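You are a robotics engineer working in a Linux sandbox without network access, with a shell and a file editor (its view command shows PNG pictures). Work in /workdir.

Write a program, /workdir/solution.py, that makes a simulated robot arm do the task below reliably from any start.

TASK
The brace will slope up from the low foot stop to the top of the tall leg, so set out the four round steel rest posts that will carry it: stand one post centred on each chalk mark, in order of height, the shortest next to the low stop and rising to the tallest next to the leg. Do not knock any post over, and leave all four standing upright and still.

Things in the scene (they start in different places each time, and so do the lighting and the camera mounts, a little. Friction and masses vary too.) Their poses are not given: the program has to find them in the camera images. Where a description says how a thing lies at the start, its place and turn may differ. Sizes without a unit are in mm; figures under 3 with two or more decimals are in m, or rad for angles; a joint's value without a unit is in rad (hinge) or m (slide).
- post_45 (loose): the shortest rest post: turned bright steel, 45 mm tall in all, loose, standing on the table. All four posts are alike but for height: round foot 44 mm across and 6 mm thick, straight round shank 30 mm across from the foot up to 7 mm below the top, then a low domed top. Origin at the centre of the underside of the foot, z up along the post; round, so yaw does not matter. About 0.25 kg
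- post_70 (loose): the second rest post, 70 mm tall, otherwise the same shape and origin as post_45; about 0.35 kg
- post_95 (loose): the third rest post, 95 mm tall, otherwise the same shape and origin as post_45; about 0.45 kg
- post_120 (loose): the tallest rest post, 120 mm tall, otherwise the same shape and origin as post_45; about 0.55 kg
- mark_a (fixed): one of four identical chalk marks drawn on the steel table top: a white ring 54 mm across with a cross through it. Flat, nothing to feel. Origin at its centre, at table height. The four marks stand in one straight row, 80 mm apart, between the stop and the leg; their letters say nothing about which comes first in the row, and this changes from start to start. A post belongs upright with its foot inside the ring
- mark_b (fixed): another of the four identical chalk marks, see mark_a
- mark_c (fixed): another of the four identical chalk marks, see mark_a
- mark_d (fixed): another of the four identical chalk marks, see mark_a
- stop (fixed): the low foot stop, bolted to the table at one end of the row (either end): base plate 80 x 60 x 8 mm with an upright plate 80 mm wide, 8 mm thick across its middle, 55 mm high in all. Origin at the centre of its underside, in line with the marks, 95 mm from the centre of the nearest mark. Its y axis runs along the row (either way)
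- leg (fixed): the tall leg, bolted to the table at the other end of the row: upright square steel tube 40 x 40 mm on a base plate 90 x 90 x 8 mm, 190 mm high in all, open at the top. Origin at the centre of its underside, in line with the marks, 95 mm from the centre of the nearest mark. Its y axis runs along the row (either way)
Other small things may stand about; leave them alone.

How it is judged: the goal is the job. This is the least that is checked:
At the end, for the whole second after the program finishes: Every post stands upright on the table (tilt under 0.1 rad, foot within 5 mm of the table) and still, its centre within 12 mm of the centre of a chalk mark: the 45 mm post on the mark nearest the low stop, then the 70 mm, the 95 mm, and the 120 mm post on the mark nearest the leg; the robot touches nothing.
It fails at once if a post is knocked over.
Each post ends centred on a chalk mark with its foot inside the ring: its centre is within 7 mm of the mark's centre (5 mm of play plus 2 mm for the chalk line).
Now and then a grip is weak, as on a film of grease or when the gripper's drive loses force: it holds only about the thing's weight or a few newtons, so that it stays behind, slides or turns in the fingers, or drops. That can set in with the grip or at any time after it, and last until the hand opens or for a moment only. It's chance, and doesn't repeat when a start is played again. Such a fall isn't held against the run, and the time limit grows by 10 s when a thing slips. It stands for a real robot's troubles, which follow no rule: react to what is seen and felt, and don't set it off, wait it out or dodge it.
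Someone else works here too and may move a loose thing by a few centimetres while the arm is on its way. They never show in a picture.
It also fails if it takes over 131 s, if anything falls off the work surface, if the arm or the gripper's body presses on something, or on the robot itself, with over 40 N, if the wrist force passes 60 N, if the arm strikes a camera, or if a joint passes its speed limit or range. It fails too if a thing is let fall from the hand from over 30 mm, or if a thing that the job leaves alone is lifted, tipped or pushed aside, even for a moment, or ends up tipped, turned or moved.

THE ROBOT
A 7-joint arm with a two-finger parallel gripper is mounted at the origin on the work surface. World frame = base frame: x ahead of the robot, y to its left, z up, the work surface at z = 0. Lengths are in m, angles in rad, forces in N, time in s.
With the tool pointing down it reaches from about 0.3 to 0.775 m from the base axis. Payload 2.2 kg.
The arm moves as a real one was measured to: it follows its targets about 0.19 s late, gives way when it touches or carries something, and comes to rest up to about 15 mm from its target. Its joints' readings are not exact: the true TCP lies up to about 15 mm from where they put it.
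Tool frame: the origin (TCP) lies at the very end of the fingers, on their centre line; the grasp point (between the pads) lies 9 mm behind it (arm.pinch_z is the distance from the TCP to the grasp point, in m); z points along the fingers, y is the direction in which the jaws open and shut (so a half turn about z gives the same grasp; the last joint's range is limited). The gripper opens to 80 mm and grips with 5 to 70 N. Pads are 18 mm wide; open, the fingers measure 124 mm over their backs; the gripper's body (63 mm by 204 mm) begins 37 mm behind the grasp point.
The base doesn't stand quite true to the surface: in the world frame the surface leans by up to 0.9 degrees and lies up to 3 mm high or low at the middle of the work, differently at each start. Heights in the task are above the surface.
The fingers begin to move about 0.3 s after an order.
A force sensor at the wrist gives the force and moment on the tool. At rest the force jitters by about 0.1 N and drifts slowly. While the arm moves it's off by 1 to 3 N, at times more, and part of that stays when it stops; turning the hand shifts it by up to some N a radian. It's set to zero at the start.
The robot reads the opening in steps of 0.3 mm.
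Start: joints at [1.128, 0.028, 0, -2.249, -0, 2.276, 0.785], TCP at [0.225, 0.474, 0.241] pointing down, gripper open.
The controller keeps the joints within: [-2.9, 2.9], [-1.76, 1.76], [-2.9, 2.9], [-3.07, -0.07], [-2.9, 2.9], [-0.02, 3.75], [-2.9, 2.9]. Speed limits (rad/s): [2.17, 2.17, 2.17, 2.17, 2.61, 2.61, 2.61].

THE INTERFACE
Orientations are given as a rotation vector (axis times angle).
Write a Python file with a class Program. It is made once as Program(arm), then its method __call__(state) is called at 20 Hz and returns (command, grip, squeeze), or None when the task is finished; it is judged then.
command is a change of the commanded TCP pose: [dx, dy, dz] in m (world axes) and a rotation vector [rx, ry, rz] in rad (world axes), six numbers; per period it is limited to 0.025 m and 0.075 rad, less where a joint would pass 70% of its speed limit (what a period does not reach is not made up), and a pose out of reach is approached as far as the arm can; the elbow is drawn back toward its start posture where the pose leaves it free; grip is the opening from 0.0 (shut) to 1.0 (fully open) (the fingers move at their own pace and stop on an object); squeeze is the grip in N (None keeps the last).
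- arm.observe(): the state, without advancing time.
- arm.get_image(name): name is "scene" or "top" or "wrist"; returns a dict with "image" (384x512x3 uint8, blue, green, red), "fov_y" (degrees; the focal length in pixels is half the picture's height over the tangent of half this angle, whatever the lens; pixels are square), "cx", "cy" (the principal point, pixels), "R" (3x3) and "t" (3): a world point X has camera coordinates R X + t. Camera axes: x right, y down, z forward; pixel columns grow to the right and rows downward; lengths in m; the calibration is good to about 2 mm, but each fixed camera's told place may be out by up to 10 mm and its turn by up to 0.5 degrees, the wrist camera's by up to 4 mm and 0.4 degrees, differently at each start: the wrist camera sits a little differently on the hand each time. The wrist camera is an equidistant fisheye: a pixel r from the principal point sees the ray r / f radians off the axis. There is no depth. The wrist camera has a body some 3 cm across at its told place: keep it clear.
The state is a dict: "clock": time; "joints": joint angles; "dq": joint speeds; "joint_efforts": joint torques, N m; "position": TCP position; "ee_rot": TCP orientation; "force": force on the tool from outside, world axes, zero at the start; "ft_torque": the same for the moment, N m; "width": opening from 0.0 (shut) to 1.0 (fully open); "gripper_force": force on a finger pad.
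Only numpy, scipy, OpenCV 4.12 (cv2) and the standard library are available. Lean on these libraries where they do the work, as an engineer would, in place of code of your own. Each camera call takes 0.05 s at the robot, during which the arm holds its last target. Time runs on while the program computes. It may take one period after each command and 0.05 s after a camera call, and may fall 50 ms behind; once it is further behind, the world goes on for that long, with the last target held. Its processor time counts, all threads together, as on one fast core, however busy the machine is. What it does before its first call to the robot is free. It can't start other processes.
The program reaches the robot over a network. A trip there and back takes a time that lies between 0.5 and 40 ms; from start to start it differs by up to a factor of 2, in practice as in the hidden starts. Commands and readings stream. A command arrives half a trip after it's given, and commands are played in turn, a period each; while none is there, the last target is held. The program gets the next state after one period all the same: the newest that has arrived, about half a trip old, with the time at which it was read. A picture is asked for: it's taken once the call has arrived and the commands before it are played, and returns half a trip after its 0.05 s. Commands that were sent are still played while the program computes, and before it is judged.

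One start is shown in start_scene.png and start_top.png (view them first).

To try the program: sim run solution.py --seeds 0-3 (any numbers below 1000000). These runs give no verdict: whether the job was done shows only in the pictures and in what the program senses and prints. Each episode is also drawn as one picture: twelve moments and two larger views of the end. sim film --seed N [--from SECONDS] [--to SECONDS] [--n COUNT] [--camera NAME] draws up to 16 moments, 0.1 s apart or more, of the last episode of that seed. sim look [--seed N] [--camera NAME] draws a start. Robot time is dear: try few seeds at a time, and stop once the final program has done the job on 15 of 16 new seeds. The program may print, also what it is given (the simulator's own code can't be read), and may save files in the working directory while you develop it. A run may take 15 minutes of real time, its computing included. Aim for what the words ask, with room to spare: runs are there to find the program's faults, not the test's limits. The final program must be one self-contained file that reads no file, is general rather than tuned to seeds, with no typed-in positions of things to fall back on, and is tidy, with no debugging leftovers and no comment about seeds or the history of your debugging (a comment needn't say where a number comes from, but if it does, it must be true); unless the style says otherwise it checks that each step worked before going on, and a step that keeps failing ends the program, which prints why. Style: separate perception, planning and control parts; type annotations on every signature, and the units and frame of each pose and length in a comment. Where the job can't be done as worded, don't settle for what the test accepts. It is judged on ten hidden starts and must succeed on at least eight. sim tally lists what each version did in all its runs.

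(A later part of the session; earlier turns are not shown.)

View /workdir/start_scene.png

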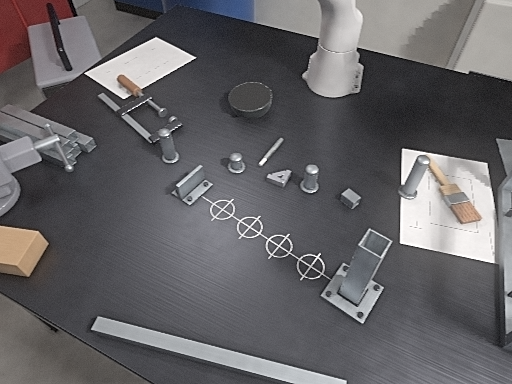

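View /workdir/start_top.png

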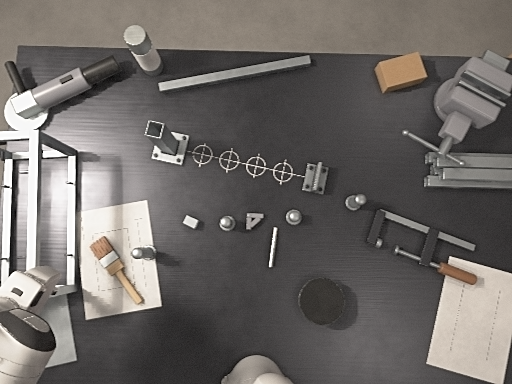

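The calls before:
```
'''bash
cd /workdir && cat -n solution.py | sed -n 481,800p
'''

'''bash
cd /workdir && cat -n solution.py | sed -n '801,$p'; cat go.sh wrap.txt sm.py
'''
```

```text
   481	CARRY_SPEEDS = (0.16, 0.14, 0.12, 0.10)  # per post, m/s: the taller, the more easily it tips if dropped
   482	STRAY = 0.020  # extra berth given to a loose post, which may have been moved since it was seen, m
   483	TRAVEL_HEIGHT = LEG_H + 0.035  # of the empty hand's TCP above the table, m
   484	CLUTTER_H = 0.030  # assumed height of the small things lying about, m
   485	HEADROOM = 0.012  # needed to pass over something, m
   486	AMPLE = 0.025  # sideways clearance beyond which more is of no use, m
   487	MAX_NUDGE = 0.003  # off a mark's centre, which keeps the foot inside the ring, m
   488	JOINT7_LIMIT = 2.72  # rad, with room for the elbow's drift
   489	
   490	
   491	@dataclass
   492	class Scene:
   493	    """What is known of the table."""
   494	    row: Row
   495	    posts: list[Post]
   496	    clutter: Clutter
   497	    upright: Array = field(default_factory=lambda: 1e-3 * UP)  # weighted sum of standing posts' world axes
   498	
   499	    @property
   500	    def lean(self) -> Array:
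   501	        """Turn about world x and y (rad) that sets the tool square to the table."""
   502	        return np.cross(UP, unit(self.upright))[:2]
   503	
   504	    def obstacles(self, without: int, placed: Sequence[int] = (), berth: float = 0.0) -> Array:
   505	        """Upright cylinders (n, 4): world x, y, radius, height above the table, m.
   506	
   507	        One post is left out, those in placed are taken to stand on their marks, and those
   508	        that are away from their marks are widened by berth, m."""
   509	        rows = [(*self.row.at(END)[:2], LEG_HALF * np.sqrt(2), LEG_H)]
   510	        rows += [(WORK_CENTRE[0], side * (WORK_REACH[1] + 10), 10, LEG_H + 0.03) for side in (-1, 1)]  # the area's sides
   511	        rows += [(*self.row.at(-END, across)[:2], 0.008, STOP_H) for across in np.linspace(-0.034, 0.034, 5)]
   512	        for index, post in enumerate(self.posts):
   513	            if index != without:
   514	                x, y, _ = self.row.mark(index) if index in placed else post.foot
   515	                away = np.linalg.norm(post.foot - self.row.mark(index)) > RING_R
   516	                rows += [(x, y, SHANK_R + berth * away, HEIGHTS[index]), (x, y, FOOT_R, FOOT_H)]
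   517	        return np.array(rows)
   518	
   519	
   520	def hand_parts(index: int, lift: float, opening: float) -> Array:
   521	    """The hand at a post lifted by lift, as rounded boxes (n, 5), all in m.
   522	
   523	    Columns: centre along tool x, half sizes along tool x and y, rounding, underside above the table."""
   524	    tcp = lift + HEIGHTS[index] - GRIP_DEPTH
   525	    return np.array([(0, 0.010, opening / 2 + 0.014, 0, tcp),  # fingertips
   526	                     (0, 0.012, opening / 2 + 0.022, 0, tcp + 0.018),  # finger backs
   527	                     (0, 0.032, 0.102, 0, tcp + 0.045),  # gripper body
   528	                     (0.060, 0.018, 0, 0.020, tcp + 0.073),  # camera and its bracket
   529	                     (0, 0, 0, 0.060, tcp + 0.100)])  # wrist
   530	
   531	
   532	def clearance(parts: Array, obstacles: Array, xy: Array, yaw: Array) -> Array:
   533	    """Least sideways gap (m) between the parts and the obstacles for TCPs at world xy (..., 2) and yaw (...)."""
   534	    dx, dy = np.moveaxis(obstacles[:, :2] - xy[..., None, :], -1, 0)
   535	    cos, sin = np.cos(yaw)[..., None], np.sin(yaw)[..., None]
   536	    x, y = dx * cos + dy * sin, np.abs(dy * cos - dx * sin)
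   537	    least = np.full(x.shape[:-1], 1.0)
   538	    for centre, half_x, half_y, rounding, underside in parts:
   539	        high = obstacles[:, 3] + HEADROOM > underside
   540	        out_x, out_y = np.abs(x[..., high] - centre) - half_x, y[..., high] - half_y
   541	        gaps = np.hypot(np.maximum(out_x, 0), np.maximum(out_y, 0)) + np.minimum(np.maximum(out_x, out_y), 0)
   542	        least = np.minimum(least, (gaps - rounding - obstacles[high, 2]).min(-1, initial=1.0))
   543	    return least
   544	
   545	
   546	def last_joint(xy: Array, yaw: Array | float) -> Array:
   547	    """The last joint's angle (rad) with the tool pointing down at world xy (..., 2), m."""
   548	    return np.pi / 4 + np.arctan2(xy[..., 1], xy[..., 0]) - yaw
   549	
   550	
   551	def choose_yaw(scene: Scene, index: int, spot: Array, liked: float, placed: Sequence[int] = ()) -> tuple[float, float]:
   552	    """Yaw (rad) for gripping or releasing a post at a world spot (m), and the clearance it leaves (m)."""
   553	    yaws = last_joint(spot, 0.0) + np.linspace(-JOINT7_LIMIT, JOINT7_LIMIT, 111)
   554	    parts = hand_parts(index, 0.0, OPENING)
   555	    obstacles, xy = scene.obstacles(index, placed), np.tile(spot[:2], (len(yaws), 1))
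   556	    room, room_if_lower = (clearance(p, obstacles, xy, yaws) for p in (parts, parts - (0, 0, 0, 0, 0.012)))
   557	
   558	    def clutter_room(x: Sequence[float], y: Sequence[float]) -> Array:
   559	        """Least gap (m) from clutter to the tool-frame lattice x by +-y, for every yaw."""
   560	        x, y = (a.reshape(-1, 1, 1) for a in np.meshgrid(x, np.r_[y, np.negative(y)]))
   561	        return np.minimum(scene.clutter.gap(spot + x * heading(yaws) + y * heading(yaws + np.pi / 2)), 0.02).min(0)
   562	
   563	    fingers = clutter_room((-0.01, 0, 0.01), OPENING / 2 + np.array([0.002, 0.010, 0.018]))
   564	    body = clutter_room((-0.03, 0, 0.03), (0.075, 0.09, 0.105))  # clutter of unknown height might reach it
   565	    finger_weight = np.interp(parts[0, 4], (CLUTTER_H, CLUTTER_H + HEADROOM), (0.7, 0.0))
   566	    merit = (np.minimum(room, AMPLE) + 3 * np.minimum(room, 0.010) + 0.3 * np.clip(room_if_lower, 0, AMPLE)
   567	             + finger_weight * fingers + 0.05 * body - 0.002 * np.abs(yaws - liked))
   568	    best = np.argmax(merit)
   569	    return float(yaws[best]), float(room[best])
   570	
   571	
   572	def choose_aim(scene: Scene, index: int) -> Array:
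   573	    """World offset (m) from a mark's centre for the foot: none, unless clutter crowds the ring."""
   574	    mark = scene.row.mark(index)
   575	    if scene.clutter.gap(mark[None])[0] > FOOT_R + 0.002:
   576	        return np.zeros(3)
   577	    offsets = MAX_NUDGE * heading(np.linspace(0, 2 * np.pi, 24))
   578	    return offsets[np.argmax(scene.clutter.gap(mark + offsets))]
   579	
   580	
   581	def choose_post(scene: Scene, waiting: Sequence[int], yaw: float) -> int:
   582	    """The post to move next: the tallest, unless another order leaves the hand more room."""
   583	    rooms: dict[tuple[int, frozenset[int]], float] = {}
   584	
   585	    def room(index: int, placed: Sequence[int]) -> float:
   586	        key = (index, frozenset(placed))
   587	        if key not in rooms:
   588	            mark = scene.row.mark(index)
   589	            foot = clearance(np.array([(0, 0, 0, FOOT_R, 0)]), scene.obstacles(index, placed), mark[:2], np.zeros(()))
   590	            rooms[key] = min(0.014, 3 * float(foot), *(choose_yaw(scene, index, spot, yaw, placed)[1]
   591	                                                       for spot in (scene.posts[index].foot, mark)))
   592	        return rooms[key]
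   593	
   594	    return max(permutations(sorted(waiting, reverse=True)),
   595	               key=lambda order: sorted(room(index, order[:n]) for n, index in enumerate(order)))[0]
   596	
   597	
   598	def can_put_down(scene: Scene, index: int, pose: Array) -> bool:
   599	    """Whether a carried post could be lowered and released below a TCP pose (world x, y, z in m, yaw in rad)."""
   600	    parts = np.vstack([hand_parts(index, 0.0, OPENING), (0, 0, 0, FOOT_R, 0)])
   601	    room = clearance(parts, scene.obstacles(index), pose[:2], np.array(pose[3]))
   602	    return bool(room > 0.012 and scene.clutter.gap(pose[None])[0] > FOOT_R + 0.008)
   603	
   604	
   605	def plan_carry(scene: Scene, index: int, start: Array, goal: Array) -> tuple[float, Array]:
   606	    """Height of the foot (m) and path (n, 3) for a carry; start, goal and path are world x, y (m) and yaw (rad).
   607	
   608	    The path is a cubic Bezier curve that clears the tall things and, where it can, stays over bare table."""
   609	    share = np.linspace(0, 1, 40)[:, None]
   610	    straight = start + share * (goal - start)
   611	    bends = np.hstack([3 * share * (1 - share) ** 2, 3 * share ** 2 * (1 - share)])
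   612	    obstacles, widened = scene.obstacles(index), scene.obstacles(index, berth=STRAY)
   613	
   614	    def paths(p: Array) -> Array:
   615	        return straight + bends @ p.reshape(-1, 2, 3)
   616	
   617	    for lift in CARRY_HEIGHTS:
   618	        parts = np.vstack([hand_parts(index, lift, 2 * SHANK_R), (0, 0, 0, FOOT_R, lift - 0.010)])
   619	
   620	        def merit(p: Array) -> Array:
   621	            path = paths(p)
   622	            xy, yaw = path[..., :2], path[..., 2]
   623	            steps = np.linalg.norm(np.diff(path * (1, 1, 0.06), axis=1), axis=-1)
   624	            over_clutter = np.clip((FOOT_R + 0.020 - scene.clutter.gap(xy)) / 0.020, 0, 1)
   625	            tight = np.maximum(AMPLE + 0.005 - clearance(parts, widened, xy, yaw), 0) / AMPLE
   626	            strain = (np.maximum(np.abs(np.linalg.norm(xy, axis=-1) - 0.55) - 0.20, 0) * 50
   627	                      + np.maximum(np.abs(last_joint(xy, yaw)) - JOINT7_LIMIT, 0) * 10)
   628	            return -(steps * (1 + 3 * over_clutter[:, 1:] + 12 * tight[:, 1:] ** 2)).sum(1) - strain.max(1)
   629	
   630	        path = paths(maximise(merit, np.zeros(6), (0.25, 0.25, 1.2) * 2, 30)[0])[0]
   631	        room = clearance(parts, obstacles, path[:, :2], path[:, 2])
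   632	        bare = scene.clutter.gap(path).min() > FOOT_R - 0.004
   633	        if room.min() >= min(0.014, room[0] - 0.002, room[-1] - 0.002) and (bare or lift > CARRY_HEIGHTS[0]):
   634	            break
   635	    return lift, path
   636	
   637	
   638	# ---------------------------------------------------------------------------------------------
   639	# Control
   640	# ---------------------------------------------------------------------------------------------
   641	
   642	PERIOD = 0.05  # s
   643	LAG = 0.26  # from giving a command to reading its effect, s
   644	SQUEEZE = 60.0  # N
   645	MAX_TRIM = np.repeat([0.025, 0.06], 3)  # m and rad
   646	Steps = Generator[Array, None, Any]  # yields one command per period
   647	
   648	
   649	class StepFailed(Exception):
   650	    """A step did not have the expected outcome."""
   651	
   652	
   653	class MarkBlocked(StepFailed):
   654	    """Something that must be left alone lies where a post belongs."""
   655	
   656	
   657	class PostLost(StepFailed):
   658	    """A post is not to be seen near its last known place."""
   659	
   660	
   661	def tool_rotation(pose: Array) -> Rotation:
   662	    """World orientation of the tool for a pose: world x, y, z (m), yaw, and lean about world x and y (rad)."""
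   663	    return Rotation.from_rotvec([pose[4], pose[5], 0]) * Rotation.from_euler("xz", [np.pi, pose[3]])
   664	
   665	
   666	# The arm's links (modified Denavit-Hartenberg a and d in m, alpha in rad) and how it yields, fitted to its motion.
   667	LINKS = ((0, 0.333, 0), (0, 0, -np.pi / 2), (0, 0.316, np.pi / 2), (0.0825, 0, np.pi / 2),
   668	         (-0.0825, 0.384, -np.pi / 2), (0, 0, np.pi / 2), (0.088, 0, np.pi / 2))
   669	TOOL_STIFFNESS = np.diag([400.0] * 3 + [12.5] * 3)  # N/m and N m/rad
   670	JOINT_STIFFNESS = np.diag([56.0, 42.0, 70.0, 35.0, 49.0, 35.0, 14.0])  # N m/rad
   671	JOINT_FRICTION = np.array([0.3, 0.7, 0.3, 0.7, 0.7, 0.8, 0.3])  # the part that is compensated, N m
   672	
   673	
   674	def jacobian(state: State) -> Array:
   675	    """World velocity (m/s) and turn rate (rad/s) of the TCP per joint speed, (6, 7)."""
   676	    frame, origin, columns = np.eye(3), np.zeros(3), []
   677	    turns = Rotation.from_euler("XZ", np.c_[[link[2] for link in LINKS], state["joints"]]).as_matrix()
   678	    for (a, d, _), turn in zip(LINKS, turns):
   679	        origin, frame = origin + a * frame[:, 0], frame @ turn
   680	        origin = origin + d * frame[:, 2]
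   681	        columns.append(np.r_[np.cross(frame[:, 2], state["position"] - origin), frame[:, 2]])
   682	    return np.array(columns).T
   683	
   684	
   685	def pose_error(position: Array, rotation: Rotation, state: State) -> Array:
   686	    """World shift (m) and rotation vector (rad) from the measured TCP to a world pose."""
   687	    return np.r_[position - state["position"], (rotation * Rotation.from_rotvec(state["ee_rot"]).inv()).as_rotvec()]
   688	
   689	
   690	def friction_push(error: Array, state: State) -> Array:
   691	    """Extra command (world, m and rad) that almost unsticks the joints that must turn to undo a pose error."""
   692	    jac = jacobian(state)
   693	    turns = np.linalg.lstsq(jac, error, rcond=None)[0]
   694	    torques = JOINT_FRICTION * np.clip(turns / 0.0025, -1, 1)
   695	    return jac @ np.linalg.solve(jac.T @ TOOL_STIFFNESS @ jac + JOINT_STIFFNESS, torques)
   696	
   697	
   698	class Motion:
   699	    """Moves the TCP along smooth paths and trims out the arm's sag and friction."""
   700	
   701	    def __init__(self, state: State) -> None:
   702	        self.state = state
   703	        rotation = Rotation.from_rotvec(state["ee_rot"])
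   704	        x_axis = rotation.as_matrix()[:, 0]
   705	        self.pose = np.r_[state["position"], np.arctan2(x_axis[1], x_axis[0]), 0, 0]  # wanted; see tool_rotation
   706	        # Both are added to the wanted pose, as a world shift (m) and rotation vector (rad):
   707	        self.trim = np.zeros(6)  # against sag, learnt from how the arm follows
   708	        self.push = np.zeros(6)  # against joint friction
   709	        self.command = (self.pose[:3].copy(), rotation)  # the commanded world pose
   710	        self.aims = deque([(state["clock"] - LAG, *self.command)], maxlen=20)  # time, and command less the push
   711	        self.opening = OPENING  # m
   712	
   713	    @property
   714	    def width(self) -> float:
   715	        """Measured opening of the fingers, m."""
   716	        return self.state["width"] * MAX_OPENING
   717	
   718	    def _step(self, pose: Array, adapt: Array | float = 1.0) -> Array:
   719	        """The command for the next wanted pose; adapt says which of the six trims may change."""
   720	        state, wanted = self.state, tool_rotation(pose)
   721	        _, position, rotation = min(self.aims, key=lambda aim: abs(aim[0] + LAG - state["clock"]))
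   722	        speed = np.abs(state["dq"]).max()  # rad/s; at speed the shortfall is mostly timing
   723	        self.trim += adapt * 0.15 / (1 + (speed / 0.2) ** 2) * (pose_error(position, rotation, state) - self.trim)
   724	        self.trim = np.clip(self.trim, -MAX_TRIM, MAX_TRIM)
   725	        if np.any(adapt):
   726	            self.push += 0.5 * (friction_push(pose_error(pose[:3], wanted, state), state) - self.push)
   727	        self.pose = pose
   728	        position, rotation = pose[:3] + self.trim[:3], Rotation.from_rotvec(self.trim[3:]) * wanted
   729	        self.aims.append((state["clock"], position, rotation))
   730	        last_position, last_rotation = self.command
   731	        self.command = (position + self.push[:3], Rotation.from_rotvec(self.push[3:]) * rotation)
   732	        return np.r_[self.command[0] - last_position, (self.command[1] * last_rotation.inv()).as_rotvec()]
   733	
   734	    def hold(self, duration: float) -> Steps:
   735	        """Keep the command as it is for a duration, s."""
   736	        for _ in range(round(duration / PERIOD)):
   737	            yield self._step(self.pose, 0.0)
   738	
   739	    def settle(self, tolerance: float, limit: float = 1.2) -> Steps:
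   740	        """Wait, for at most limit (s), until the TCP rests within tolerance (m) of the wanted pose."""
   741	        for tick in range(round(limit / PERIOD)):
   742	            yield self._step(self.pose)
   743	            if (tick * PERIOD > LAG - PERIOD and np.abs(self.state["dq"]).max() < 0.03
   744	                    and np.linalg.norm(self.state["position"] - self.pose[:3]) < tolerance):
   745	                return
   746	
   747	    def follow(self, poses: Array, speed: float, stop: Optional[Callable[[], bool]] = None) -> Steps:
   748	        """Run through poses (n, 6) at up to speed (m/s); returns False if stop() cut it short."""
   749	        poses = np.vstack([self.pose, poses])
   750	        moves = np.diff(poses, axis=0)
   751	        spans = np.max([np.linalg.norm(moves[:, :3], axis=1) / speed, np.abs(moves[:, 3]) / 1.15,
   752	                        np.abs(np.diff(last_joint(poses, poses[:, 3]))) / 1.5,
   753	                        np.linalg.norm(moves[:, 4:], axis=1) / 0.6], axis=0)
   754	        times = np.r_[0, np.cumsum(spans + 1e-6)]
   755	        ramp = np.hanning(round(np.clip(0.2 + 1.2 * speed, 0.3, 0.6) / PERIOD) + 2)[1:-1]
   756	        rates = np.convolve(np.ones(int(times[-1] / PERIOD) + 1), ramp)
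   757	        for time in np.cumsum(rates) / rates.sum() * times[-1]:
   758	            if stop is not None and stop():
   759	                return False
   760	            yield self._step(np.array([np.interp(time, times, column) for column in poses.T]))
   761	        return True
   762	
   763	    def move(self, position: Array, speed: float, yaw: Optional[float] = None,
   764	             stop: Optional[Callable[[], bool]] = None) -> Steps:
   765	        """Go straight to a world position (m) and yaw (rad); returns False if stop() cut it short."""
   766	        goal = np.r_[position, self.pose[3] if yaw is None else yaw, self.pose[4:]]
   767	        return (yield from self.follow(goal[None], speed, stop))
   768	
   769	    def bump_guard(self, limit: float) -> Callable[[], bool]:
   770	        """A test for the wrist force having changed by more than limit (N) from now."""
   771	        before = np.array(self.state["force"])
   772	        return lambda: bool(np.linalg.norm(self.state["force"] - before) > limit)
   773	
   774	    def touch_down(self, gap: float, shift: Array) -> Steps:
   775	        """Sink until the table, about gap (m) below the load, takes its weight, or the load is lost.
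   776	
   777	        shift is a last small correction in world x and y (m) to where the TCP is now."""
   778	        speed, threshold, give = 0.022, 2.5, 0.020  # m/s; N; how far the arm may yield before it is felt, m
   779	        self.pose = np.r_[self.state["position"][:2] + shift, self.pose[2:]]
   780	        hanging = deque([self.state["force"][2]], maxlen=60)
   781	        for _ in range(round((gap + give) / speed / PERIOD)):
   782	            yield self._step(self.pose - np.r_[speed * PERIOD * UP, 0, 0, 0], np.array([1, 1, 0, 1, 1, 1]))
   783	            if self.state["force"][2] - np.percentile(hanging, 25) > threshold or self.width < SHANK_R:
   784	                break
   785	            hanging.append(self.state["force"][2])
   786	        yield from self.hold(LAG + 0.05)
   787	        rise = self.state["position"][2] - self.pose[2]  # want the height reached, without changing the command
   788	        self.pose = self.pose + np.r_[rise * UP, 0, 0, 0]
   789	        self.trim[2] -= rise
   790	
   791	    def set_fingers(self, opening: float) -> Steps:
   792	        """Move the fingers to an opening (m) and wait until they stand still."""
   793	        self.opening = opening
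   794	        yield from self.hold(0.45)
   795	        for _ in range(25):
   796	            before = self.width
   797	            yield from self.hold(0.1)
   798	            if abs(self.width - before) < 0.0004:
   799	                return
   800
```

```text
   801	
   802	# ---------------------------------------------------------------------------------------------
   803	# The job
   804	# ---------------------------------------------------------------------------------------------
   805	
   806	SURVEY = ((0.52, 0.45), (0.56, 0.0), (0.52, -0.45))  # TCP's distance (m) and bearing (rad) from the base
   807	SURVEY_HEIGHT = 0.28  # of the TCP, world, m
   808	POST_FOUND, POST_SEEN, HELD_SEEN, MARK_SEEN = 0.30, 0.135, 0.09, 0.12  # least scores that count as a sighting
   809	CENTRED = 0.003  # a post is released only this near its mark's centre, or a little more if nudged, m
   810	ON_MARK = 0.005  # the play of a foot inside its ring; a released post further out is set again, m
   811	SUSPECT = 0.009  # the same seen from high above, which calls for a closer look, m
   812	SLID, SWUNG = 0.0045, 0.09  # a post that moves this far in the fingers is not gripped firmly, m and rad
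   813	MIN_ROOM = 0.002  # least clearance at which the hand still goes down, m
   814	MAX_TRIES = 4  # per post
   815	LAST_INSPECTION = 120.0  # later than this there is no time to look over the finished row, s
   816	
   817	
   818	class Program:
   819	    """Surveys the table, then sets the posts one by one, checking each step."""
   820	
   821	    def __init__(self, arm: Any) -> None:
   822	        self.arm = arm
   823	        self.motion = Motion(arm.observe())
   824	        self.home = self.motion.pose.copy()  # where the arm hides nothing from the fixed cameras
   825	        self.scene: Scene
   826	        self.rows_seen: Sequence[Row]  # as each fixed camera saw it
   827	        self.drifts: list[Array] = []  # where posts proved to be, less where they seemed from above; see look
   828	        self.steps = self.run()
   829	
   830	    def __call__(self, state: State) -> Optional[tuple[Array, float, float]]:
   831	        self.motion.state = state
   832	        command = next(self.steps, None)
   833	        return None if command is None else (command, self.motion.opening / MAX_OPENING, SQUEEZE)
   834	
   835	    def report(self, text: str) -> None:
   836	        print(f"{self.motion.state['clock']:6.1f} s  {text}")
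   837	
   838	    def look(self) -> View:
   839	        """A wrist picture; the arm's state is brought up to date with it.
   840	
   841	        The joint readings err differently high up and low down. A picture from high up is therefore
   842	        shifted by the mean drift, which is kept in axes that turn with the arm's base (m)."""
   843	        shot = self.arm.get_image("wrist")
   844	        state = self.motion.state = self.arm.observe()
   845	        view = View(shot, state)
   846	        if self.drifts and state["position"][2] > self.scene.row.centre[2] + LEG_H:
   847	            view.origin += base_turn(state["position"]).apply(np.mean(self.drifts, axis=0))
   848	        return view
   849	
   850	    def learn_drift(self, index: int, seemed: Array) -> None:
   851	        """Compare a post seen close up with the world point (m) where its foot seemed to be from above."""
   852	        scene = self.scene
   853	        drift = base_turn(seemed).inv().apply(scene.posts[index].foot - seemed) * (1, 1, 0)
   854	        if self.drifts:
   855	            self.drifts.append(np.mean(self.drifts, axis=0) + drift)
   856	            return
   857	        self.drifts.append(drift)
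   858	        scene.row = replace(scene.row, centre=scene.row.centre + base_turn(scene.row.centre).apply(drift))
   859	        for post in scene.posts[:index] + scene.posts[index + 1:]:
   860	            post.foot = post.foot + base_turn(post.foot).apply(drift)
   861	
   862	    def run(self) -> Steps:
   863	        """The whole job."""
   864	        motion = self.motion
   865	        try:
   866	            yield from self.survey()
   867	            yield from self.set_posts(list(range(len(HEIGHTS))))
   868	            if motion.state["clock"] < LAST_INSPECTION:
   869	                yield from self.set_posts((yield from self.inspect()))
   870	            self.report("all four posts stand on their marks")
   871	        except StepFailed as failure:
   872	            self.report(f"giving up: {failure}")
   873	        yield from motion.move(np.r_[motion.pose[:2], max(motion.pose[2], TRAVEL_HEIGHT)], 0.30)
   874	        yield from motion.hold(LAG)
   875	
   876	    def set_posts(self, waiting: list[int]) -> Steps:
   877	        """Put the given posts on their marks, trying again after a failed step."""
   878	        tries, blocked = [0] * len(HEIGHTS), []
   879	        while waiting:
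   880	            index = choose_post(self.scene, waiting, self.motion.pose[3])
   881	            name = f"the {HEIGHTS[index] * 1000:.0f} mm post"
   882	            try:
   883	                yield from self.transfer(index)
   884	                waiting.remove(index)
   885	                self.report(f"{name} is set")
   886	            except StepFailed as failure:
   887	                self.report(f"{name}: {failure}")
   888	                yield from self.put_back(index)
   889	                tries[index] += 1
   890	                if tries[index] == MAX_TRIES:
   891	                    raise StepFailed(f"{name} could not be set in {MAX_TRIES} tries") from failure
   892	                if isinstance(failure, PostLost):
   893	                    yield from self.search(index)
   894	                if isinstance(failure, MarkBlocked):
   895	                    waiting.remove(index)
   896	                    blocked.append(name)
   897	        if blocked:
   898	            raise StepFailed(f"something lies on the mark for {' and '.join(blocked)}")
   899	
   900	    def travel(self, spot: Array, yaw: float, height: float = TRAVEL_HEIGHT) -> Steps:
   901	        """Take the empty hand straight up and then over a world spot on the table, m."""
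   902	        motion = self.motion
   903	        goal = np.r_[spot + height * UP, yaw, motion.pose[4:]]
   904	        if motion.pose[2] < goal[2] - 0.015:
   905	            yield from motion.move(np.r_[motion.pose[:2], goal[2]], 0.30)
   906	        yield from motion.follow(goal[None], 0.40)
   907	        yield from motion.settle(0.005, 0.6)
   908	
   909	    def sweep(self) -> Steps:
   910	        """Returns pictures from the fixed cameras, taken with the arm aside, and then from the wrist."""
   911	        fixed = [View(self.arm.get_image(name)) for name in ("top", "scene")]
   912	        close = []
   913	        for distance, bearing in SURVEY:
   914	            yield from self.travel(distance * heading(bearing), bearing, SURVEY_HEIGHT)
   915	            close.append(self.look())
   916	        return fixed, close
   917	
   918	    def survey(self) -> Steps:
   919	        """Find the row, which way it rises, the posts and the clutter."""
   920	        fixed, close = yield from self.sweep()
   921	        self.rows_seen, scores = zip(*(find_row(view) for view in fixed))
   922	        guess = self.rows_seen[np.argmax(scores)]
   923	        row, score = refind_row(close[len(close) // 2], guess)
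   924	        if min(score, *scores) < MARK_SEEN:
   925	            raise StepFailed("the row of marks was not found")
   926	        for view, seen in zip(fixed, self.rows_seen):
   927	            view.align(seen, row)
   928	        row = max((row, Row(row.centre, row.angle + np.pi)), key=lambda r: sum(ends_score(view, r) for view in fixed))
   929	        self.scene = Scene(row, find_posts(fixed, close, row.centre[2], {}), Clutter(row.centre[2]))
   930	        for view in (fixed[0], close[len(close) // 2]):
   931	            self.scene.clutter.update(view, self.scene.posts, row)
   932	
   933	    def search(self, index: int) -> Steps:
   934	        """Look over the whole table for a lost post."""
   935	        scene = self.scene
   936	        yield from self.travel(self.home[:3] * (1, 1, 0), self.home[3], SURVEY_HEIGHT)
   937	        fixed, close = yield from self.sweep()
   938	        for view, seen in zip(fixed, self.rows_seen):
   939	            view.align(seen, scene.row)
   940	        known = {other: post for other, post in enumerate(scene.posts) if other != index}
   941	        scene.posts = find_posts(fixed, close, scene.row.centre[2], known)
   942	        if scene.posts[index].score < POST_FOUND:
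   943	            raise StepFailed(f"the {HEIGHTS[index] * 1000:.0f} mm post is not standing anywhere in sight")
   944	
   945	    def track(self, view: View, index: int, least: float = POST_SEEN) -> bool:
   946	        """Update a standing post from a picture; returns whether it was seen with more than the least score."""
   947	        posts = self.scene.posts
   948	        last = Post(posts[index].foot, unit(self.scene.upright))
   949	        post = fit_standing(view, index, last, self.scene.row.centre[2], posts[:index] + posts[index + 1:])
   950	        if post.score > least:
   951	            posts[index] = post
   952	        return post.score > least
   953	
   954	    def transfer(self, index: int) -> Steps:
   955	        """Move one post onto its mark."""
   956	        scene, motion = self.scene, self.motion
   957	        yield from self.reach(index)
   958	        if self.on_mark(index):
   959	            return
   960	        mark = scene.row.mark(index)
   961	        yaw, room = choose_yaw(scene, index, mark, motion.pose[3])
   962	        if room < MIN_ROOM:
   963	            raise StepFailed("there is no room for the hand at its mark")
   964	        lift, path = plan_carry(scene, index, motion.pose[[0, 1, 3]], np.r_[mark[:2], yaw])
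   965	        held = yield from self.pick_up(index)
   966	        yield from self.carry(index, held, lift, path)
   967	        try:
   968	            yield from self.set_down(index, held)
   969	        except MarkBlocked:
   970	            yield from motion.move(motion.pose[:3] + lift * UP, 0.08)
   971	            yield from self.carry(index, held, lift, path[::-1])
   972	            raise
   973	        yield from motion.set_fingers(OPENING)
   974	        if not self.on_mark(index):
   975	            raise StepFailed("it is not on its mark after release")
   976	
   977	    def on_mark(self, index: int) -> bool:
   978	        """Whether the post between the open fingers stands centred on its mark."""
   979	        scene = self.scene
   980	        if np.linalg.norm(scene.posts[index].foot - scene.row.mark(index)) > RING_R:
   981	            return False
   982	        view = self.look()
   983	        mark, score = fit_mark(view, scene.row, index)
   984	        return score > MARK_SEEN and self.track(view, index) and standing_miss(view, scene.posts[index], mark) < ON_MARK
   985	
   986	    def reach(self, index: int) -> Steps:
   987	        """Bring the open fingers down round a post, following it if it has been moved."""
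   988	        scene, motion = self.scene, self.motion
   989	        yaw, _ = choose_yaw(scene, index, scene.row.mark(index), motion.pose[3])
   990	        yaw, _ = choose_yaw(scene, index, scene.posts[index].foot, yaw)
   991	        for _ in range(3):
   992	            yield from self.travel(scene.posts[index].foot, yaw)
   993	            view = self.look()
   994	            if not self.track(view, index):
   995	                raise PostLost("it is not where it was last seen")
   996	            foot = scene.posts[index].foot
   997	            for other, post in enumerate(scene.posts):
   998	                if (other != index and np.linalg.norm(post.foot - foot) < 0.25
   999	                        and view.shows(post.foot) and view.shows(post.foot + HEIGHTS[other] * UP)):
  1000	                    self.track(view, other, 1.25 * POST_SEEN)
  1001	            scene.clutter.update(view, scene.posts, scene.row)
  1002	            yaw, room = choose_yaw(scene, index, foot, motion.pose[3])
  1003	            if room < MIN_ROOM:
  1004	                raise StepFailed("there is no room for the hand")
  1005	            if np.linalg.norm(foot[:2] - motion.pose[:2]) > 0.015 or abs(yaw - motion.pose[3]) > 0.12:
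  1006	                yield from self.travel(foot, yaw)
  1007	            if (yield from self.descend(index, yaw)):
  1008	                self.learn_drift(index, foot)
  1009	                return
  1010	            self.report("the post has been moved")
  1011	        raise PostLost("it cannot be pinned down")
  1012	
  1013	    def descend(self, index: int, yaw: float) -> Steps:
  1014	        """Go down round a post in two stages, looking after each; returns False if it is no longer below."""
  1015	        scene, motion = self.scene, self.motion
  1016	
  1017	        def over_post(height: float) -> Array:
  1018	            """Pose on the post's axis, height (m) above its foot."""
  1019	            post = scene.posts[index]
  1020	            return np.r_[post.foot + height * post.axis, yaw, scene.lean]
  1021	
  1022	        for height, speed, leeway in ((HEIGHTS[index] + 0.014, 0.20, 0.015), (HEIGHTS[index] - GRIP_DEPTH, 0.06, 0.008)):
  1023	            if not (yield from motion.follow(over_post(height)[None], speed, motion.bump_guard(6.0))):
  1024	                raise StepFailed("the hand bumped into something on its way down")
  1025	            yield from motion.settle(0.003, 0.8)
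  1026	            if not self.track(self.look(), index) or np.linalg.norm((over_post(height) - motion.pose)[:2]) > leeway:
  1027	                return False
  1028	            scene.upright = scene.upright + HEIGHTS[index] ** 2 * scene.posts[index].axis
  1029	        if np.linalg.norm(over_post(height)[:3] - motion.state["position"]) > 0.003:
  1030	            yield from motion.follow(over_post(height)[None], 0.03)
  1031	            yield from motion.settle(0.0015, 0.8)
  1032	        return True
  1033	
  1034	    def dropped(self) -> bool:
  1035	        """Whether the closed fingers no longer have the shank between them."""
  1036	        return self.motion.width < 2 * SHANK_R - 0.004
  1037	
  1038	    def weak(self) -> bool:
  1039	        """Whether the pads press much less than they are told to."""
  1040	        return self.motion.state["gripper_force"] < SQUEEZE / 2
  1041	
  1042	    def grip(self, index: int) -> Steps:
  1043	        """Close the fingers; returns the post's pose in the tool frame."""
  1044	        motion = self.motion
  1045	        yield from motion.set_fingers(0.0)
  1046	        if abs(motion.width - 2 * SHANK_R) > 0.004:
  1047	            raise StepFailed(f"the fingers closed to {motion.width * 1000:.0f} mm, which is not its shank")
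  1048	        tool = Rotation.from_rotvec(motion.state["ee_rot"])
  1049	        post = self.scene.posts[index]  # the pads have centred it between them
  1050	        return Post(tool.inv().apply(post.foot - motion.state["position"]) * (1, 0, 1),
  1051	                    unit(tool.inv().apply(post.axis) * (1, 0, 1)))
  1052	
  1053	    def check_hold(self, view: View, index: int, held: Post) -> Post:
  1054	        """The post's pose in the tool frame, measured afresh starting from its last one."""
  1055	        state = self.motion.state
  1056	        if self.dropped():
  1057	            raise StepFailed("it slipped out of the fingers")
  1058	        tool = Rotation.from_rotvec(state["ee_rot"])
  1059	        expected = Post(state["position"] + tool.apply(held.foot), tool.apply(held.axis))
  1060	        post = fit_held(view, index, expected, state)
  1061	        if post.score < HELD_SEEN:
  1062	            raise StepFailed("it cannot be made out in the fingers")
  1063	        self.scene.posts[index] = Post(np.r_[post.foot[:2], self.scene.posts[index].foot[2]])
  1064	        return Post(tool.inv().apply(post.foot - state["position"]), tool.inv().apply(post.axis), post.score)
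  1065	
  1066	    def pick_up(self, index: int) -> Steps:
  1067	        """Grip and lift the post, taking a new grip if it slips; returns its pose in the tool frame."""
  1068	        motion = self.motion
  1069	        for _ in range(3):
  1070	            gripped = yield from self.grip(index)
  1071	            yield from motion.move(motion.pose[:3] + CARRY_HEIGHTS[0] * UP, 0.08)
  1072	            yield from motion.settle(0.004, 0.5)
  1073	            if not self.dropped() and not self.weak():
  1074	                held = self.check_hold(self.look(), index, gripped)
  1075	                if held.foot[2] - gripped.foot[2] < SLID and abs(held.axis[0] - gripped.axis[0]) < SWUNG:
  1076	                    return held
  1077	            self.report("the grip is weak; taking a new one")
  1078	            yield from self.put_back(index)
  1079	            if not (yield from self.descend(index, motion.pose[3])):
  1080	                raise StepFailed("it slipped and has moved")
  1081	        raise StepFailed("it keeps slipping")
  1082	
  1083	    def carry(self, index: int, held: Post, lift: float, path: Array) -> Steps:
  1084	        """Take the lifted post along a path (see plan_carry), its foot lift (m) above the table."""
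  1085	        scene, motion = self.scene, self.motion
  1086	        table = scene.row.centre[2]
  1087	        heights = np.linspace(scene.posts[index].foot[2], table, len(path)) + lift + held.foot[2]
  1088	        poses = np.c_[path[:, :2], heights, path[:, 2], np.tile(motion.pose[4:], (len(path), 1))]
  1089	        if lift > CARRY_HEIGHTS[0]:
  1090	            yield from motion.follow(poses[:1], 0.15, self.dropped)
  1091	        bumped = motion.bump_guard(10.0)
  1092	        arrived = yield from motion.follow(poses[1:], CARRY_SPEEDS[index], lambda: (
  1093	            self.dropped() or bumped() or (self.weak() and can_put_down(scene, index, motion.pose))))
  1094	        trouble = "the grip gave way" if self.weak() or self.dropped() else "it met something on the way"
  1095	        scene.posts[index] = Post(np.r_[motion.state["position"][:2], table])
  1096	        yield from motion.settle(0.003, 0.5)
  1097	        if not self.dropped():
  1098	            scene.posts[index] = Post(np.r_[motion.state["position"][:2], table])
  1099	        if not arrived:
  1100	            raise StepFailed(trouble)
  1101	
  1102	    def set_down(self, index: int, held: Post) -> Steps:
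  1103	        """Lower the post onto its mark, steering by the foot and the ring in the same picture."""
  1104	        scene, motion = self.scene, self.motion
  1105	        aim = choose_aim(scene, index)
  1106	        landed, obstructions = False, 0
  1107	        for _ in range(10):
  1108	            view = self.look()
  1109	            held = self.check_hold(view, index, held)
  1110	            mark, score = fit_mark(view, scene.row, index)
  1111	            if score < MARK_SEEN:
  1112	                raise StepFailed("its mark cannot be made out")
  1113	            scene.row = replace(scene.row, centre=scene.row.centre + mark - scene.row.mark(index))
  1114	            scene.posts[index].foot[2] = mark[2]
  1115	            foot = motion.state["position"] + Rotation.from_rotvec(motion.state["ee_rot"]).apply(held.foot)
  1116	            gap = foot[2] - mark[2]
  1117	            if landed:
  1118	                if gap > 0.006:
  1119	                    obstructions += 1
  1120	                elif standing_miss(view, Post(foot), mark) < CENTRED + np.linalg.norm(aim) / 2:
  1121	                    return
  1122	                if obstructions == 2:
  1123	                    raise MarkBlocked("its foot comes to rest on something above the table")
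  1124	                yield from motion.move(motion.pose[:3] + 0.020 * UP, 0.06)
  1125	                yield from motion.settle(0.003, 0.8)
  1126	                landed = False
  1127	            elif np.linalg.norm((mark + aim - foot)[:2]) < 0.004 and gap < 0.024:
  1128	                yield from motion.touch_down(gap, (mark + aim - foot)[:2])
  1129	                landed = True
  1130	            else:
  1131	                goal = motion.pose.copy()
  1132	                tilt = np.cross(tool_rotation(goal).apply(held.axis), unit(scene.upright))[:2]
  1133	                if np.linalg.norm(tilt) > 0.06:
  1134	                    goal[4:] += tilt
  1135	                goal[:3] = mark + aim + 0.011 * UP - tool_rotation(goal).apply(held.foot)
  1136	                above = np.r_[goal[:2], max(goal[2], motion.pose[2] - 0.010), goal[3:]]
  1137	                bumped = motion.bump_guard(4.0)
  1138	                yield from motion.follow(np.array([above, goal]), 0.06, lambda: self.dropped() or bumped())
  1139	                yield from motion.settle(0.002, 0.6)
  1140	                landed = bumped()
  1141	        raise StepFailed("it does not come down on the centre of its mark")
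  1142	
  1143	    def put_back(self, index: int) -> Steps:
  1144	        """Open the fingers, first lowering the post to the table if it still hangs in them."""
  1145	        motion = self.motion
  1146	        if motion.opening == 0:
  1147	            hanging = motion.state["position"][2] - (self.scene.posts[index].foot[2] + HEIGHTS[index] - GRIP_DEPTH)
  1148	            if not self.dropped() and hanging > 0.004:
  1149	                yield from motion.touch_down(hanging, np.zeros(2))
  1150	            yield from motion.set_fingers(OPENING)
  1151	
  1152	    def inspect(self) -> Steps:
  1153	        """Look at the finished row; returns the posts that may not be on their marks."""
  1154	        scene = self.scene
  1155	        yield from self.travel(scene.row.centre, self.motion.pose[3], SURVEY_HEIGHT)
  1156	        view = self.look()
  1157	        scene.row, _ = refind_row(view, scene.row)
  1158	        for post in scene.posts:
  1159	            post.foot[2] = scene.row.centre[2]
  1160	        misses = [np.linalg.norm((scene.posts[index].foot - scene.row.mark(index))[:2])
  1161	                  if self.track(view, index) else np.inf for index in range(len(HEIGHTS))]
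  1162	        self.report("distances from the marks, mm: " + ", ".join(f"{miss * 1000:.1f}" for miss in misses))
  1163	        return [index for index, miss in enumerate(misses) if miss > SUSPECT]
#!/bin/bash
cd /workdir; cat solution.py wrap.txt > dbg.py; sim run dbg.py --seeds $1 > out.txt 2>&1
awk '/^seed [0-9]+:/{s=$2; gsub(":","",s)} /REC/{print "mv "$2" data/run"s".pkl"}' out.txt | sh; grep -v REC out.txt


# ======== recording wrapper (development only) ========
import pickle as _pk, os as _os, time as _tm
np.set_printoptions(precision=1,suppress=True,linewidth=170)
_REC=dict(shots=[],log=[],ev=[])
def _wrap(name):
    f=globals()[name]
    def g(*a,**k):
        r=f(*a,**k)
        n=getattr(a[0],'n',len(_REC['shots'])-1)
        if name in('fit_standing','fit_held'): _REC['ev'].append((name,n,a[1],r.foot.copy(),r.axis.copy(),r.score,None))
        elif name=='fit_mark': _REC['ev'].append((name,n,a[2],r[0].copy(),None,r[1],None))
        elif name=='refind_row': _REC['ev'].append((name,n,-1,r[0].centre.copy(),r[0].angle,r[1],None))
        elif name=='find_posts':
            for i,p in enumerate(r): _REC['ev'].append((name,n,i,p.foot.copy(),UP,p.score,None))
        elif name=='plan_carry': _REC['ev'].append((name,n,a[1],r[1],a[0].clutter.taken.copy(),r[0],a[0].obstacles(a[1])))
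        return r
    globals()[name]=g
for _n in ('fit_standing','fit_held','fit_mark','refind_row','find_posts','plan_carry'): _wrap(_n)
class _Arm:
    def __init__(s,a): s.a=a; s.pinch_z=a.pinch_z
    def observe(s): return s.a.observe()
    def get_image(s,n):
        im=s.a.get_image(n); _REC['shots'].append((n,im,s.a.observe())); return im
_P=Program
class Program(_P):
    def __init__(s,arm):
        s.f=f'data/r_{_tm.time():.0f}_{_os.getpid()}.pkl'; print('REC',s.f); super().__init__(_Arm(arm)); s.k=0
    def __call__(s,st):
        try: r=super().__call__(st)
        except BaseException: _pk.dump(_REC,open(s.f,'wb')); raise
        _REC['log'].append((st,s.motion.pose.copy(),s.motion.trim.copy(),s.motion.opening)); s.k+=1
        if r is None or s.k%100==0: _pk.dump(_REC,open(s.f,'wb'))
        return r
import sys,pickle
from solution import *
np.set_printoptions(precision=1,suppress=True,linewidth=170)
O=[]
for k in sys.argv[1:]:
    R=pickle.load(open(f'data/run{k}.pkl','rb')); ev=R['ev']; print('seed',k)
    mins={}
    for name,n,i,p,ax,sc,x in ev:
        if name!='plan_carry': mins.setdefault(name,[]).append(sc)
    print({a:np.round(np.sort(b)[:3]*100).astype(int).tolist() for a,b in mins.items()})
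    last={}
    for a,b in zip(ev,ev[1:]):
        if a[0]=='fit_mark' and b[0]=='fit_standing' and a[1]==b[1]:
            v=View(*R['shots'][a[1]][1:]); last[a[2]]=round(standing_miss(v,Post(b[3]),a[3])*1000,1)
    print(' released miss',last,'looks while held',[sum(e[0]=='fit_held' and e[2]==i for e in ev) for i in range(4)])
    img=None
    for name,n,i,p,ax,sc,x in ev:
        if name=='plan_carry':
            if img is None: img=np.dstack([ax*90]*3).astype(np.uint8)[::-1,::-1]; img=cv2.resize(img,None,fx=2,fy=2,interpolation=0)
            f=lambda q:(int((.6-q[1])/.0015),int((.89-q[0])/.0015))
            c=[(255,255,0),(0,255,0),(0,255,255),(0,0,255)][i]
            for o in x:
                if o[2]<1: cv2.circle(img,f(o),int(o[2]/.0015),(200,200,200))
            cv2.polylines(img,[np.array([f(q) for q in p])],False,c)
            for q in p[[0,13,26,39]]: cv2.line(img,f(q),f(q[:2]+.03*heading(q[2])[:2]),c)
            parts=np.vstack([hand_parts(i,sc,.03),(0,0,0,FOOT_R,sc-.01)])
            print('  carry',i,sc,'room',round(clearance(parts,x,p[:,:2],p[:,2]).min()*1000),'pick room',round(clearance(hand_parts(i,0,OPENING),x,p[:1,:2],p[:1,2])[0]*1000),'yaw',p[[0,-1],2]*57.3)
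    O.append(img[60:420])
while len(O)%2: O.append(O[0]*0)
cv2.imwrite('m.png',np.vstack([np.hstack(O[i:i+2]) for i in range(0,len(O),2)]))
```

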